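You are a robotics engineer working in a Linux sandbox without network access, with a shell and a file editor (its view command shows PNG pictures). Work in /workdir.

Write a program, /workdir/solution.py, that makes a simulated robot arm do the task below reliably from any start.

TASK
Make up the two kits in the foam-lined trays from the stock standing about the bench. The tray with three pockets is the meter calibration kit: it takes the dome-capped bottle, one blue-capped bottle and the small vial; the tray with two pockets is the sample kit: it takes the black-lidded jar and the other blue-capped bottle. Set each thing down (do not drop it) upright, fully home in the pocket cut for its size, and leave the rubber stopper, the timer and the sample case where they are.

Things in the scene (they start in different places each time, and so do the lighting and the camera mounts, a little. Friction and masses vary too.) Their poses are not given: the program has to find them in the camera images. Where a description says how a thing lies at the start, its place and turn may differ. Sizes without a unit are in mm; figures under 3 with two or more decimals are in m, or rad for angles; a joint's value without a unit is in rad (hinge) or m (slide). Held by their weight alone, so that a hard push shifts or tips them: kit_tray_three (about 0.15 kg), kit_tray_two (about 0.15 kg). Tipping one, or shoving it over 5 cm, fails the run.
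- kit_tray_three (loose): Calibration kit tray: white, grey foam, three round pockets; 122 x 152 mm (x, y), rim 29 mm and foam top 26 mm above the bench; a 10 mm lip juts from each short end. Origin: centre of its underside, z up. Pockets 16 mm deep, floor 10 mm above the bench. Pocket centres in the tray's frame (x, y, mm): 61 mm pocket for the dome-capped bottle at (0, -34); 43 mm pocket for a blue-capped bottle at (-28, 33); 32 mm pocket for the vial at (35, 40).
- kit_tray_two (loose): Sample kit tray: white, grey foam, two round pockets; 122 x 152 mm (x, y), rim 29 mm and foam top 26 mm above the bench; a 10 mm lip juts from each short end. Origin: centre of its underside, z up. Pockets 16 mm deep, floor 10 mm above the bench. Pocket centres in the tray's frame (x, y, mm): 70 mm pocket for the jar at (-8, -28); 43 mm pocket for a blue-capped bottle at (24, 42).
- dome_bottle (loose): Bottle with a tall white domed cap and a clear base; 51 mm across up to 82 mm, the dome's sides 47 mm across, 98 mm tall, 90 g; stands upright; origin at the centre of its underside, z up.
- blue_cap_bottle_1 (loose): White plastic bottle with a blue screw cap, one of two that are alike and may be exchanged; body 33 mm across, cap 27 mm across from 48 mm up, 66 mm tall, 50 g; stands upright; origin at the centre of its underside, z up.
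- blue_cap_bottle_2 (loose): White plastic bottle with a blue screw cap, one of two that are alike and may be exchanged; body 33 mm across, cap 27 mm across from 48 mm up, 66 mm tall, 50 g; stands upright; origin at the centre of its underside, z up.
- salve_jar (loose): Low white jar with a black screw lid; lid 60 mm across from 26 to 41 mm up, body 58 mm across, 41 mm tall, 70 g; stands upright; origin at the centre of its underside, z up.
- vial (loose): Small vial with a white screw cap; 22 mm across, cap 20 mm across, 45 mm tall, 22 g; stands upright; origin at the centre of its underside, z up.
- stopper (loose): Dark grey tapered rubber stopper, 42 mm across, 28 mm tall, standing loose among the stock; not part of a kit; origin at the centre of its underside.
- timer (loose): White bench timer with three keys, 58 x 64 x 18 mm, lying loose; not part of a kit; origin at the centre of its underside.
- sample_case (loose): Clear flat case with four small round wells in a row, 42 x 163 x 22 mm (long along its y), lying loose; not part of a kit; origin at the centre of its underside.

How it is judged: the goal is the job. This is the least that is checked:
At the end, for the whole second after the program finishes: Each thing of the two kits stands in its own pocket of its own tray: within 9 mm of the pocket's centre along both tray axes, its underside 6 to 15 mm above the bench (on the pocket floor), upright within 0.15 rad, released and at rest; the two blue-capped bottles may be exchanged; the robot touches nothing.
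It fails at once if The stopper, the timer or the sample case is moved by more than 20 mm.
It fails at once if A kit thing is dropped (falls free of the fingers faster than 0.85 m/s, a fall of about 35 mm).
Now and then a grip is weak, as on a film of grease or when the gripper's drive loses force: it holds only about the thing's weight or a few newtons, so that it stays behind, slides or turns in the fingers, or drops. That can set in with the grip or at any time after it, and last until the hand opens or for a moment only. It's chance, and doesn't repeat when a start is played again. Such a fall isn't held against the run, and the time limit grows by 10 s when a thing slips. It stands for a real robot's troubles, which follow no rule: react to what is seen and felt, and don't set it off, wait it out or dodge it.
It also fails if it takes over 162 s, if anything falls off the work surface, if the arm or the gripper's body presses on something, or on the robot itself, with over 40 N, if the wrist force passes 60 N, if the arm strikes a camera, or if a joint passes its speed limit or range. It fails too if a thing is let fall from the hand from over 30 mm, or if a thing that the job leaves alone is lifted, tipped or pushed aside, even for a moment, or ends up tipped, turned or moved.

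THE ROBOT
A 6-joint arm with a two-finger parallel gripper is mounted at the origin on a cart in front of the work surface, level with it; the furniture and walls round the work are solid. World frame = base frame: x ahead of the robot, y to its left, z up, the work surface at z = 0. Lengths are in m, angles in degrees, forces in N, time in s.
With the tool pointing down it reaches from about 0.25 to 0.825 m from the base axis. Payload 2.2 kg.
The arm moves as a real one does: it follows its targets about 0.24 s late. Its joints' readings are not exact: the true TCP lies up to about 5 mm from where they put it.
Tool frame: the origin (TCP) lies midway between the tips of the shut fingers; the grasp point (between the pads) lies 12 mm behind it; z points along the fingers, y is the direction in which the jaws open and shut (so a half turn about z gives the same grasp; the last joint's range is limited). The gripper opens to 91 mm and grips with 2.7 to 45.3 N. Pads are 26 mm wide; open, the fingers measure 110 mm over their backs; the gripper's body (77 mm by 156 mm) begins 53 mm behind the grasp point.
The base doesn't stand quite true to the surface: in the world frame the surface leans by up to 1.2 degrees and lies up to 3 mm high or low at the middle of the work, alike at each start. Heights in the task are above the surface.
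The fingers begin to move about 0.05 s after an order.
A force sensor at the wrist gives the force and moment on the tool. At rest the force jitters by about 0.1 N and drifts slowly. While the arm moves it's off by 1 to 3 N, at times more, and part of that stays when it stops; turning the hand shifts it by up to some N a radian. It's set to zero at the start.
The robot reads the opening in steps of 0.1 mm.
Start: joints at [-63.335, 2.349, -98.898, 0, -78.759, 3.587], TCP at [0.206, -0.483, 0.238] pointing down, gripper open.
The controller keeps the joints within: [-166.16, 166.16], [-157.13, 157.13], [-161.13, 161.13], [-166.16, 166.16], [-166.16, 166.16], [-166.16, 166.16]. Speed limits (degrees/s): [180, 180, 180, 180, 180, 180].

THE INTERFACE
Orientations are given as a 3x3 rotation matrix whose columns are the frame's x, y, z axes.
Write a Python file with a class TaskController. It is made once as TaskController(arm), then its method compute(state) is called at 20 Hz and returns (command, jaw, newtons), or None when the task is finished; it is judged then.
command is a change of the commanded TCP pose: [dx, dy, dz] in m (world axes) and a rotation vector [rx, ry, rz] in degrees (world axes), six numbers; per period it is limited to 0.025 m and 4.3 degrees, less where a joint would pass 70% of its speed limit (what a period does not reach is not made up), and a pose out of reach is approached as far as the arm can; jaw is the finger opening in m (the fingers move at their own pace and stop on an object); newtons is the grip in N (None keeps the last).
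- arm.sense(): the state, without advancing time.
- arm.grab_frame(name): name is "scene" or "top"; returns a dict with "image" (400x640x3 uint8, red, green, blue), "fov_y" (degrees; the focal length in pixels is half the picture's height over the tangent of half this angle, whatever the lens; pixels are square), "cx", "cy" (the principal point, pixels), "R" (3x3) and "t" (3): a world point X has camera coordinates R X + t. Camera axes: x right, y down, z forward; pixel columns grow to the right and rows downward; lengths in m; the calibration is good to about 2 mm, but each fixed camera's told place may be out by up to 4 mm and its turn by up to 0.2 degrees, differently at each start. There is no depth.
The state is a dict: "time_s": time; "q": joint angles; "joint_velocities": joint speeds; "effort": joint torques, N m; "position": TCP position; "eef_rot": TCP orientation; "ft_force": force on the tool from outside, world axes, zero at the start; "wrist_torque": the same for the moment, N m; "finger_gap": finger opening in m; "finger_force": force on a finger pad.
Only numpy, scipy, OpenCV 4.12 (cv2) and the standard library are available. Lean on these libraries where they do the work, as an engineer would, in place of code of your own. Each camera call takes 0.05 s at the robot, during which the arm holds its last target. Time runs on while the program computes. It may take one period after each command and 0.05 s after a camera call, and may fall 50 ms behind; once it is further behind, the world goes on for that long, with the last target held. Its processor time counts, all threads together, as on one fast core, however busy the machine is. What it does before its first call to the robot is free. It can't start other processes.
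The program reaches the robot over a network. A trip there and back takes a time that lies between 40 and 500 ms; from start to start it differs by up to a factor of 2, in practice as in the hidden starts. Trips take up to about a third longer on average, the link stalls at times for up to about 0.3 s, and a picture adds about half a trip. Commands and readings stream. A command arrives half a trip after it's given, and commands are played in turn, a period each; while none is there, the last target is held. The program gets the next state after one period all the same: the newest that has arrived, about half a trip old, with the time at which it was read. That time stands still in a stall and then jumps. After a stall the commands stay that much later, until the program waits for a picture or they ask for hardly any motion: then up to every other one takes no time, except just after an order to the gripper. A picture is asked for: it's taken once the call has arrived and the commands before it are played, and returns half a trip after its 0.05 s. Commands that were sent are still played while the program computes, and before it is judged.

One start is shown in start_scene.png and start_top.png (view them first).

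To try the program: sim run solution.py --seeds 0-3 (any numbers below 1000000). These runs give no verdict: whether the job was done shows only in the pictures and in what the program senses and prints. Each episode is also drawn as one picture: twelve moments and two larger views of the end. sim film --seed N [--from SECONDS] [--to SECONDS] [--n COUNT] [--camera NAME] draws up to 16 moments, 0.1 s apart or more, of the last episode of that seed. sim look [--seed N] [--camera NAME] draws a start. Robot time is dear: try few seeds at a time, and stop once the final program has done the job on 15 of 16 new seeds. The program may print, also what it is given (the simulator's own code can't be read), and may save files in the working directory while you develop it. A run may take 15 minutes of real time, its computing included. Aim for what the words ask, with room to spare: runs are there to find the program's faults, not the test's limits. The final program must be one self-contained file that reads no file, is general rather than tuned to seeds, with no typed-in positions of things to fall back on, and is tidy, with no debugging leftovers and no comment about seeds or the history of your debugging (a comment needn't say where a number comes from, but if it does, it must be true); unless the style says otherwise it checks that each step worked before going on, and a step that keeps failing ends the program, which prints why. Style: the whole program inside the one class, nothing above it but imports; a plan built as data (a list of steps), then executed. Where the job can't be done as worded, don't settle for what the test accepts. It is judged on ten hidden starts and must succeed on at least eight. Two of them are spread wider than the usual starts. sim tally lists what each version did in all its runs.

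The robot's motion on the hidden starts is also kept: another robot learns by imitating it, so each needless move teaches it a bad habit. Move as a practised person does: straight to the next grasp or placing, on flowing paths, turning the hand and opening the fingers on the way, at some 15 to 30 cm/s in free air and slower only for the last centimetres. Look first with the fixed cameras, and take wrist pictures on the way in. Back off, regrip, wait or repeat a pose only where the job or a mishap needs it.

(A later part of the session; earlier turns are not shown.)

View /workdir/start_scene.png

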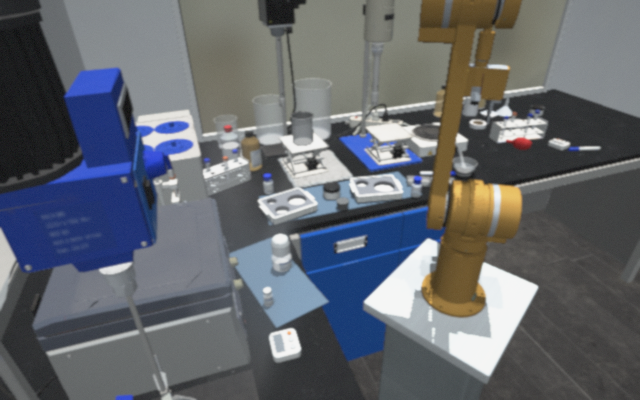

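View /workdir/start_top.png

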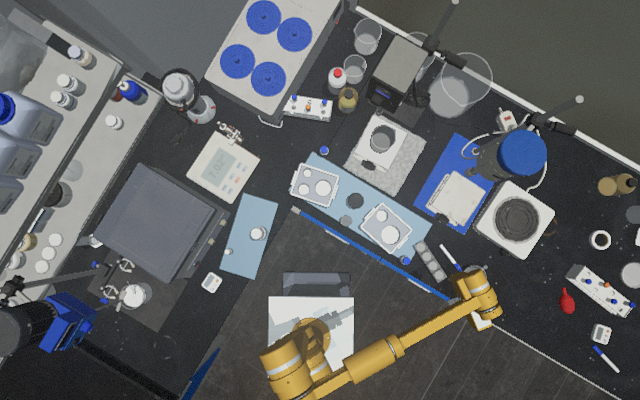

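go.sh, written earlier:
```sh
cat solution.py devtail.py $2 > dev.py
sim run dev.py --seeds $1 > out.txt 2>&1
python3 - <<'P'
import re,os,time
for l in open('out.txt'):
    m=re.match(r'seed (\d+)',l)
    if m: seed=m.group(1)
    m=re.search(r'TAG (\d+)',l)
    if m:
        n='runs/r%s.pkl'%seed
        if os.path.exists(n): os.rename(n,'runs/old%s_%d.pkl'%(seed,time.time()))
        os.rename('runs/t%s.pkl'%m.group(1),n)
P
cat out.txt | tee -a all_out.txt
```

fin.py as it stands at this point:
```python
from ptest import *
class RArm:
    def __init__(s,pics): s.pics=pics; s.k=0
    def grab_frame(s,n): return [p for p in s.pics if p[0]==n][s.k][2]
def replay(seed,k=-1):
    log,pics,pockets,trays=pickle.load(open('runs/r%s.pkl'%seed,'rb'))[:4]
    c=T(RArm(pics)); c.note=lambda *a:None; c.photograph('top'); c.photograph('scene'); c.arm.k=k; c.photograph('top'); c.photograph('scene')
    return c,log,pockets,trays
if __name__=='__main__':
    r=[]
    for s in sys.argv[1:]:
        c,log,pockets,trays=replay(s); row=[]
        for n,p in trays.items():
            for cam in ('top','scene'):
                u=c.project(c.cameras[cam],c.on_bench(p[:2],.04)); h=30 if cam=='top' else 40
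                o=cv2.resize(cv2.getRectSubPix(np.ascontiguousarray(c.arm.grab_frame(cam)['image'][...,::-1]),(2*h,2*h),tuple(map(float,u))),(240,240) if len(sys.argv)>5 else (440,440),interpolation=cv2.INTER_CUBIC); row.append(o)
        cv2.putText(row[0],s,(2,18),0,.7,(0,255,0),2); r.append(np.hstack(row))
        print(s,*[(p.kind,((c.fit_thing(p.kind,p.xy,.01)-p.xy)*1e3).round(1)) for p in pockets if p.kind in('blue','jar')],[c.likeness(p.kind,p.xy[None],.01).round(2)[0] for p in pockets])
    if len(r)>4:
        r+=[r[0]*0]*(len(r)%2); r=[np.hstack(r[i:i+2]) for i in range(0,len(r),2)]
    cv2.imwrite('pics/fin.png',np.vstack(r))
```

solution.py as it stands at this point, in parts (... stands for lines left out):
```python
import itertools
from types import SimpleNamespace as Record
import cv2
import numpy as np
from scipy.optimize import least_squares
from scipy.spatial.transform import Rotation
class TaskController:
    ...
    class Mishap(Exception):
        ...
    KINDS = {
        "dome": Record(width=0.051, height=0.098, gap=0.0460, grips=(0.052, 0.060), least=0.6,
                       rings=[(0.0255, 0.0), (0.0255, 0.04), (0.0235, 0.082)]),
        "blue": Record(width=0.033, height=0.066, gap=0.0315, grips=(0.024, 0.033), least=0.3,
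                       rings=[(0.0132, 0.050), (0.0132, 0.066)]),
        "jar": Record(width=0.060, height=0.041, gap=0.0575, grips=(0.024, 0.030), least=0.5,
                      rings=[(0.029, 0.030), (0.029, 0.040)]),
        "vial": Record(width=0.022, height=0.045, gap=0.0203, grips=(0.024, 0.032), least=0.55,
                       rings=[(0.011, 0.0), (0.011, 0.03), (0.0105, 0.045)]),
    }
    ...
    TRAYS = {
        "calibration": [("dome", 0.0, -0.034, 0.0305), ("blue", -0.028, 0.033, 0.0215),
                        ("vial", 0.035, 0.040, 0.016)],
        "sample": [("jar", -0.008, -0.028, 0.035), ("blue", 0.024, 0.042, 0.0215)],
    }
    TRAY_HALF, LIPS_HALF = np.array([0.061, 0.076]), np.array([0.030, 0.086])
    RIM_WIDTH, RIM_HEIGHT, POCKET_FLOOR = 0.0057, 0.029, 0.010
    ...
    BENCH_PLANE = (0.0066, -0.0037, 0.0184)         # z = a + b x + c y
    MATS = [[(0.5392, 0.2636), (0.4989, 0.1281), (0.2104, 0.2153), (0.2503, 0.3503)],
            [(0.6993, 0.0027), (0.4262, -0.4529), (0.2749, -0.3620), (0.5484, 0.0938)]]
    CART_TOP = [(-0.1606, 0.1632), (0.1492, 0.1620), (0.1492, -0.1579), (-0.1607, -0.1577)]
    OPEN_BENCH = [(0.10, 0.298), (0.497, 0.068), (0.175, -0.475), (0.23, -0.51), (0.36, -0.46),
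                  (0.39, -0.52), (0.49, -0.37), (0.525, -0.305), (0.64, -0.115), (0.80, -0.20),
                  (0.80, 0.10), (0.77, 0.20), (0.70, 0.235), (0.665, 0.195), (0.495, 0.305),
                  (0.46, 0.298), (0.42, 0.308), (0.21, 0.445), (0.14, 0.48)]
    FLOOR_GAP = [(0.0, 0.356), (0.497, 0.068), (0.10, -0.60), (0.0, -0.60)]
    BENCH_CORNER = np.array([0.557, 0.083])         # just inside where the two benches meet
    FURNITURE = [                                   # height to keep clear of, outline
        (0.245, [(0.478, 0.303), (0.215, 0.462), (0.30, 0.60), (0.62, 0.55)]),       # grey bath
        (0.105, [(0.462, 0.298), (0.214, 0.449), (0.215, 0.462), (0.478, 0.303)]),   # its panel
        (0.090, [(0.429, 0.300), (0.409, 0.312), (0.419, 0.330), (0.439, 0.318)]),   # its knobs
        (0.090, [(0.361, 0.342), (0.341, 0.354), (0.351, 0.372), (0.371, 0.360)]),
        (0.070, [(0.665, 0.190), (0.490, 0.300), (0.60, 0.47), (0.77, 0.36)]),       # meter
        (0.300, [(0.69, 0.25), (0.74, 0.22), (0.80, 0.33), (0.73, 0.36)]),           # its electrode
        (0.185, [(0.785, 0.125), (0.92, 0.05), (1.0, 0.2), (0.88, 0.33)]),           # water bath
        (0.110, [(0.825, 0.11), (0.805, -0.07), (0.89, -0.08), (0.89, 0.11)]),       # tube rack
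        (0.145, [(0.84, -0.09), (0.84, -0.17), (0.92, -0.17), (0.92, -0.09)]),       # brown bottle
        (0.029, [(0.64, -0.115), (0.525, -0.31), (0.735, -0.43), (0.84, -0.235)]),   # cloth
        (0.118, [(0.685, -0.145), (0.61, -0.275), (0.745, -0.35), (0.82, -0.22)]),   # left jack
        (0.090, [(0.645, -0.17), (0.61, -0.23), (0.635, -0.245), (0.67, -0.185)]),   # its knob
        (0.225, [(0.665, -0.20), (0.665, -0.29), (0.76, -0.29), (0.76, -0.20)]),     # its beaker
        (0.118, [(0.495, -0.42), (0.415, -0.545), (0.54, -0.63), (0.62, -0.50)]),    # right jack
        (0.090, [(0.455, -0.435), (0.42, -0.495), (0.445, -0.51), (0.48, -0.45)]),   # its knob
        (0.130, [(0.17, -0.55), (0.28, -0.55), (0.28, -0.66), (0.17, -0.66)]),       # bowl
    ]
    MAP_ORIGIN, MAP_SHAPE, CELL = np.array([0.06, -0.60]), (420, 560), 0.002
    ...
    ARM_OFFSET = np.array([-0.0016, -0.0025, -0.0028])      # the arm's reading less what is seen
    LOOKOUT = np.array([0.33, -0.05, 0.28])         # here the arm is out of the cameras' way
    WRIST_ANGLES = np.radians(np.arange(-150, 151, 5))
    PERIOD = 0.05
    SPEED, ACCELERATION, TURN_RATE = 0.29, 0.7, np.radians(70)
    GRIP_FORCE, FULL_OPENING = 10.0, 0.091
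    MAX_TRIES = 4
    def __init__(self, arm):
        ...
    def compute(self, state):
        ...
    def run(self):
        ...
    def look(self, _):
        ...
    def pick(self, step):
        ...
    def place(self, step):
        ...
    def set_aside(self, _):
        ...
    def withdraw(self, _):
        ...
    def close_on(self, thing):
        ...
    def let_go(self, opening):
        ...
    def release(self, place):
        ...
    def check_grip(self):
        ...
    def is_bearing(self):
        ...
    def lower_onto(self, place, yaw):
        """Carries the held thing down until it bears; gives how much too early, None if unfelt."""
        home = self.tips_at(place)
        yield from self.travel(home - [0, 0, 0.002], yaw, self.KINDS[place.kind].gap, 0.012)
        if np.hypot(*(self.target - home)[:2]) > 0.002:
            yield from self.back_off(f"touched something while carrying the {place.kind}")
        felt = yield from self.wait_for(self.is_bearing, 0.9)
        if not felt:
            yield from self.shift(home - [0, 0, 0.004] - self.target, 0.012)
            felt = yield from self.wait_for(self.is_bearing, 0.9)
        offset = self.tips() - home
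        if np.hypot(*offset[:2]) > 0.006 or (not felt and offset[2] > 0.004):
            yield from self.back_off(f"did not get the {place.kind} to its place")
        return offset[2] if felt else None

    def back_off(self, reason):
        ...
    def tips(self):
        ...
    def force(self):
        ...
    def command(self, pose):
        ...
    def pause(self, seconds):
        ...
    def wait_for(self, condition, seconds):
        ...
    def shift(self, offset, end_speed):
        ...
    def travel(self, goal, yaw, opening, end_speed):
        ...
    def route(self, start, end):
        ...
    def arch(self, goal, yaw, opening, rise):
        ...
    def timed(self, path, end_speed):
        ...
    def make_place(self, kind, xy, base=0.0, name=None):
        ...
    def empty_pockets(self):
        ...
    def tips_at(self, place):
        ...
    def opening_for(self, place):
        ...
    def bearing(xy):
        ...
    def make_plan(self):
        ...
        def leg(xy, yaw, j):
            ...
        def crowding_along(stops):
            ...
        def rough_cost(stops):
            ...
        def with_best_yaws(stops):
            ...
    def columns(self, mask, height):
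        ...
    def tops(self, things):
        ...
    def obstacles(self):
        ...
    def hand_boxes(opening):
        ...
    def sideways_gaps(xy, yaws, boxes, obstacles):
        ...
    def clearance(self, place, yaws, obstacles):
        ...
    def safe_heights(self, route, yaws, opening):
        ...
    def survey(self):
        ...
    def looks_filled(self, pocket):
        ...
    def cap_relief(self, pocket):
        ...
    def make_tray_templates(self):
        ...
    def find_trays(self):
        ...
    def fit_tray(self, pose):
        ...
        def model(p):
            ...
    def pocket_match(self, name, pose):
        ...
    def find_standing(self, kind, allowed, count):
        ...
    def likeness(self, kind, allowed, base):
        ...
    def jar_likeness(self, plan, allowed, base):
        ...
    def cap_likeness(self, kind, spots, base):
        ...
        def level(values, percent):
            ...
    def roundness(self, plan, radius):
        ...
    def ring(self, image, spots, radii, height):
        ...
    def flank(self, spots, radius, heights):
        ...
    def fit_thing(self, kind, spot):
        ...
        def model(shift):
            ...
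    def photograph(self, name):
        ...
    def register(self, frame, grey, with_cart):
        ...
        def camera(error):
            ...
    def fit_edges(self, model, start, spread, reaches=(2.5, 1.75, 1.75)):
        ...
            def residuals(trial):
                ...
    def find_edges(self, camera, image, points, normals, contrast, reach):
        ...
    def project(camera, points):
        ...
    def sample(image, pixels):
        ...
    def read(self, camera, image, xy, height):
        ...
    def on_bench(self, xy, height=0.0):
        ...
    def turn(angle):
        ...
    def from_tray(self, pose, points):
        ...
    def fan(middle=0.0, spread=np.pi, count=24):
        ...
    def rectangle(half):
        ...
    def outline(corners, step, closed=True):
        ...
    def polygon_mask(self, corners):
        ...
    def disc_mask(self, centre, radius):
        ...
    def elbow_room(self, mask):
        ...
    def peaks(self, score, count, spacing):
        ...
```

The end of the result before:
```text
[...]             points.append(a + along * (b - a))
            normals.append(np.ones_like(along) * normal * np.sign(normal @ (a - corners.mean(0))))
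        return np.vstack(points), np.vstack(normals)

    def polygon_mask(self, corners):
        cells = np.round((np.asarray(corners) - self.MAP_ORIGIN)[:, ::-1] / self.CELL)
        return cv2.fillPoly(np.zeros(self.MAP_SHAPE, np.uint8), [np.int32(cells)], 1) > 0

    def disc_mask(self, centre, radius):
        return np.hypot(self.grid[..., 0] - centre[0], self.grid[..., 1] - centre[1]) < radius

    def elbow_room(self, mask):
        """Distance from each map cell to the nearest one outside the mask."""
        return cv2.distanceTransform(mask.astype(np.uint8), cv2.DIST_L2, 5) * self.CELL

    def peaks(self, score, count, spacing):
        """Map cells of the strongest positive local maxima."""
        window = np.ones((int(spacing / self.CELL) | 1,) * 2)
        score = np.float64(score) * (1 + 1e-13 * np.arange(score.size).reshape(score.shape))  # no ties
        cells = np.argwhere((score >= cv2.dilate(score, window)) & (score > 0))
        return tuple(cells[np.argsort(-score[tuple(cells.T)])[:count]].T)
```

```bash
cd /workdir; python3 - <<'P'
s=open('fin.py').read()
i=s.index("        print(s,*[("); j=s.index("\n",i)
s=s[:i]+s[j+1:]
open('fin.py','w').write(s)
P
python3 fin.py 21 106 134 177; awk 'length>104' solution.py | wc -l; md5sum solution.py
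```

View /workdir/pics/fin.png

```text
1
19140ada73eb13e7ba247e1a501f1567  solution.py
```

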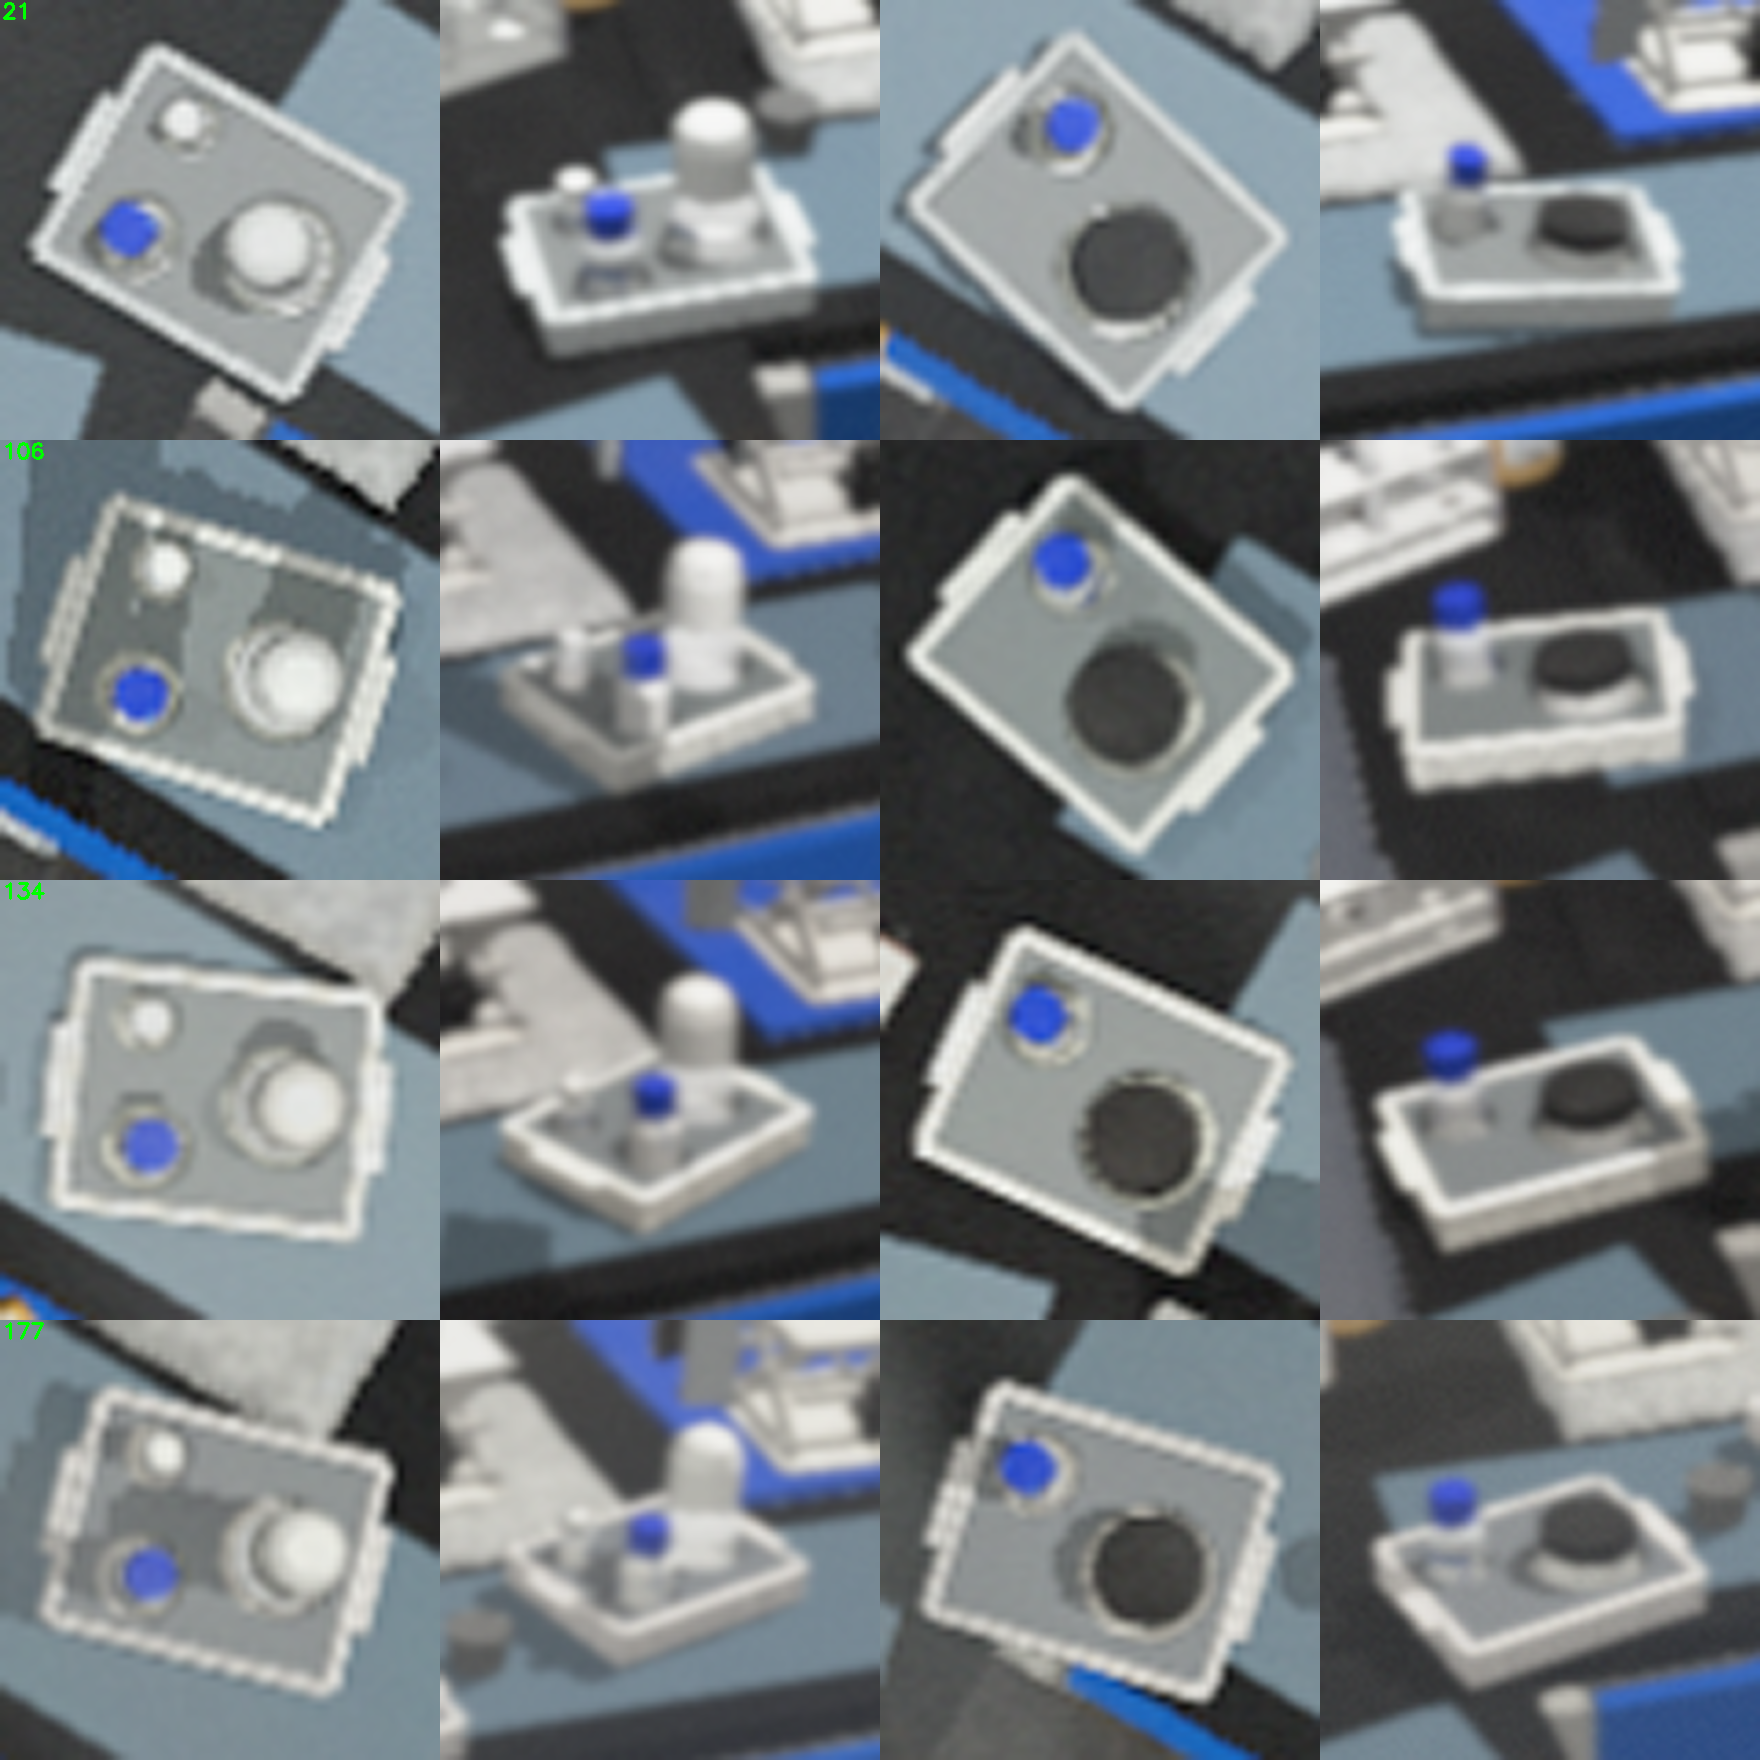

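```bash
cd /workdir; cat > inj.py <<'P'

_B2=TaskController
class TaskController(_B2):
    nplace=0
    def place(s,step):
        s.nplace+=1
        if s.nplace==2:
            step.at.xy=step.at.xy+np.array([0.009,0.004]); print('inject',step.at.name)
        yield from super().place(step)
P
bash go.sh 5 inj.py; python3 fin.py 5; awk 'length>104{print NR": "$0}' solution.py
```

```text
seed 5: ran (64.79 s, 0.99 s of it while the program computed)
  peaks (forces smoothed over 0.04 s; joint_speed as a share of its limit): {'wrist_N': 25.24, 'joint_speed': 0.51}
  printed:
    rel 6.7 vial 0.01 [ 0.1 -0.5  1.1] [ 0.4 -0.4  2.7] 0.024
    inject blue pocket of the calibration tray
    At 13.4 s: met something well above the floor of the blue pocket of the calibration tray; looking again.
    rel 17.7 blue 0.0 [ 0.1 -0.4 -3.2] [ 0.3  0.1 -0.1] 0.024
    rel 27.7 blue 0.01 [ 0.7 -0.2  0.2] [-0.4  0.1  2. ] 0.024
    At 31.7 s: the jar slipped out of the fingers; looking again.
    At 38.9 s: the jar slipped out of the fingers; looking again.
    rel 47.9 jar 0.01 [ 0.8 -0.2  1.4] [-1.2  0.8  7. ] 0.024
    rel 53.7 dome 0.01 [ 0.4 -0.3  1.9] [0.2 0.6 8.1] 0.052
    rel 60.4 blue 0.01 [ 0.5 -0.6  1. ] [-2.2 -2.3 10.7] 0.024
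    Both kits are made up.
    TAG 44370800
seed 5 drawn, picture: /workdir/pics/film_53_5.png
1 run
774:         inner, outer = (self.sample(image, pixels[:, None] + (offsets[:, None] + side) * across[:, None])
```

```bash
cd /workdir; python3 - <<'P'
s=open('solution.py').read()
a='''        if not felt:
            yield from self.shift(home - [0, 0, 0.004] - self.target, 0.012)
            felt = yield from self.wait_for(self.is_bearing, 0.9)
'''
b='''        # A thing being set aside may have been pushed up in the fingers, so feel further for it.
        for depth in (0.004,) if place.base else (0.004, 0.009, 0.014):
            if not felt:
                yield from self.shift(home - [0, 0, depth] - self.target, 0.012)
                felt = yield from self.wait_for(self.is_bearing, 0.9)
'''
assert a in s; s=s.replace(a,b)
a='''        inner, outer = (self.sample(image, pixels[:, None] + (offsets[:, None] + side) * across[:, None])
                        for side in (-0.75, 0.75))
'''
b='''        line = pixels[:, None] + offsets[:, None] * across[:, None]
        inner, outer = (self.sample(image, line + side * across[:, None]) for side in (-0.75, 0.75))
'''
assert a in s; s=s.replace(a,b)
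open('solution.py','w').write(s)
P
bash go.sh 5 inj.py; md5sum solution.py
```

```text
seed 5: ran (57.33 s, 0.85 s of it while the program computed)
  peaks (forces smoothed over 0.04 s; joint_speed as a share of its limit): {'wrist_N': 25.34, 'joint_speed': 0.51}
  printed:
    rel 6.7 vial 0.01 [ 0.3 -0.6  1. ] [-0.2 -0.9  5.7] 0.024
    inject blue pocket of the calibration tray
    At 13.5 s: met something well above the floor of the blue pocket of the calibration tray; looking again.
    rel 17.2 blue 0.0 [ 0.2 -0.4 -2. ] [0.8 0.3 1.9] 0.024
    rel 27.3 blue 0.01 [ 0.8 -0.2  0.2] [-0.8  0.5  2.1] 0.024
    At 31.3 s: the jar slipped out of the fingers; looking again.
    rel 40.4 jar 0.01 [ 0.7 -0.2  1.5] [-0.5  0.1  5.1] 0.024
    rel 46.4 dome 0.01 [ 0.4 -0.4  1.9] [-0.8  1.2 10.5] 0.052
    rel 52.8 blue 0.01 [ 0.4 -0.5  0.8] [-0.8 -1.   5.8] 0.024
    Both kits are made up.
    TAG 44370800
seed 5 drawn, picture: /workdir/pics/film_54_5.png
1 run
bc3765bb6431668149572ec72684a53d  solution.py
```

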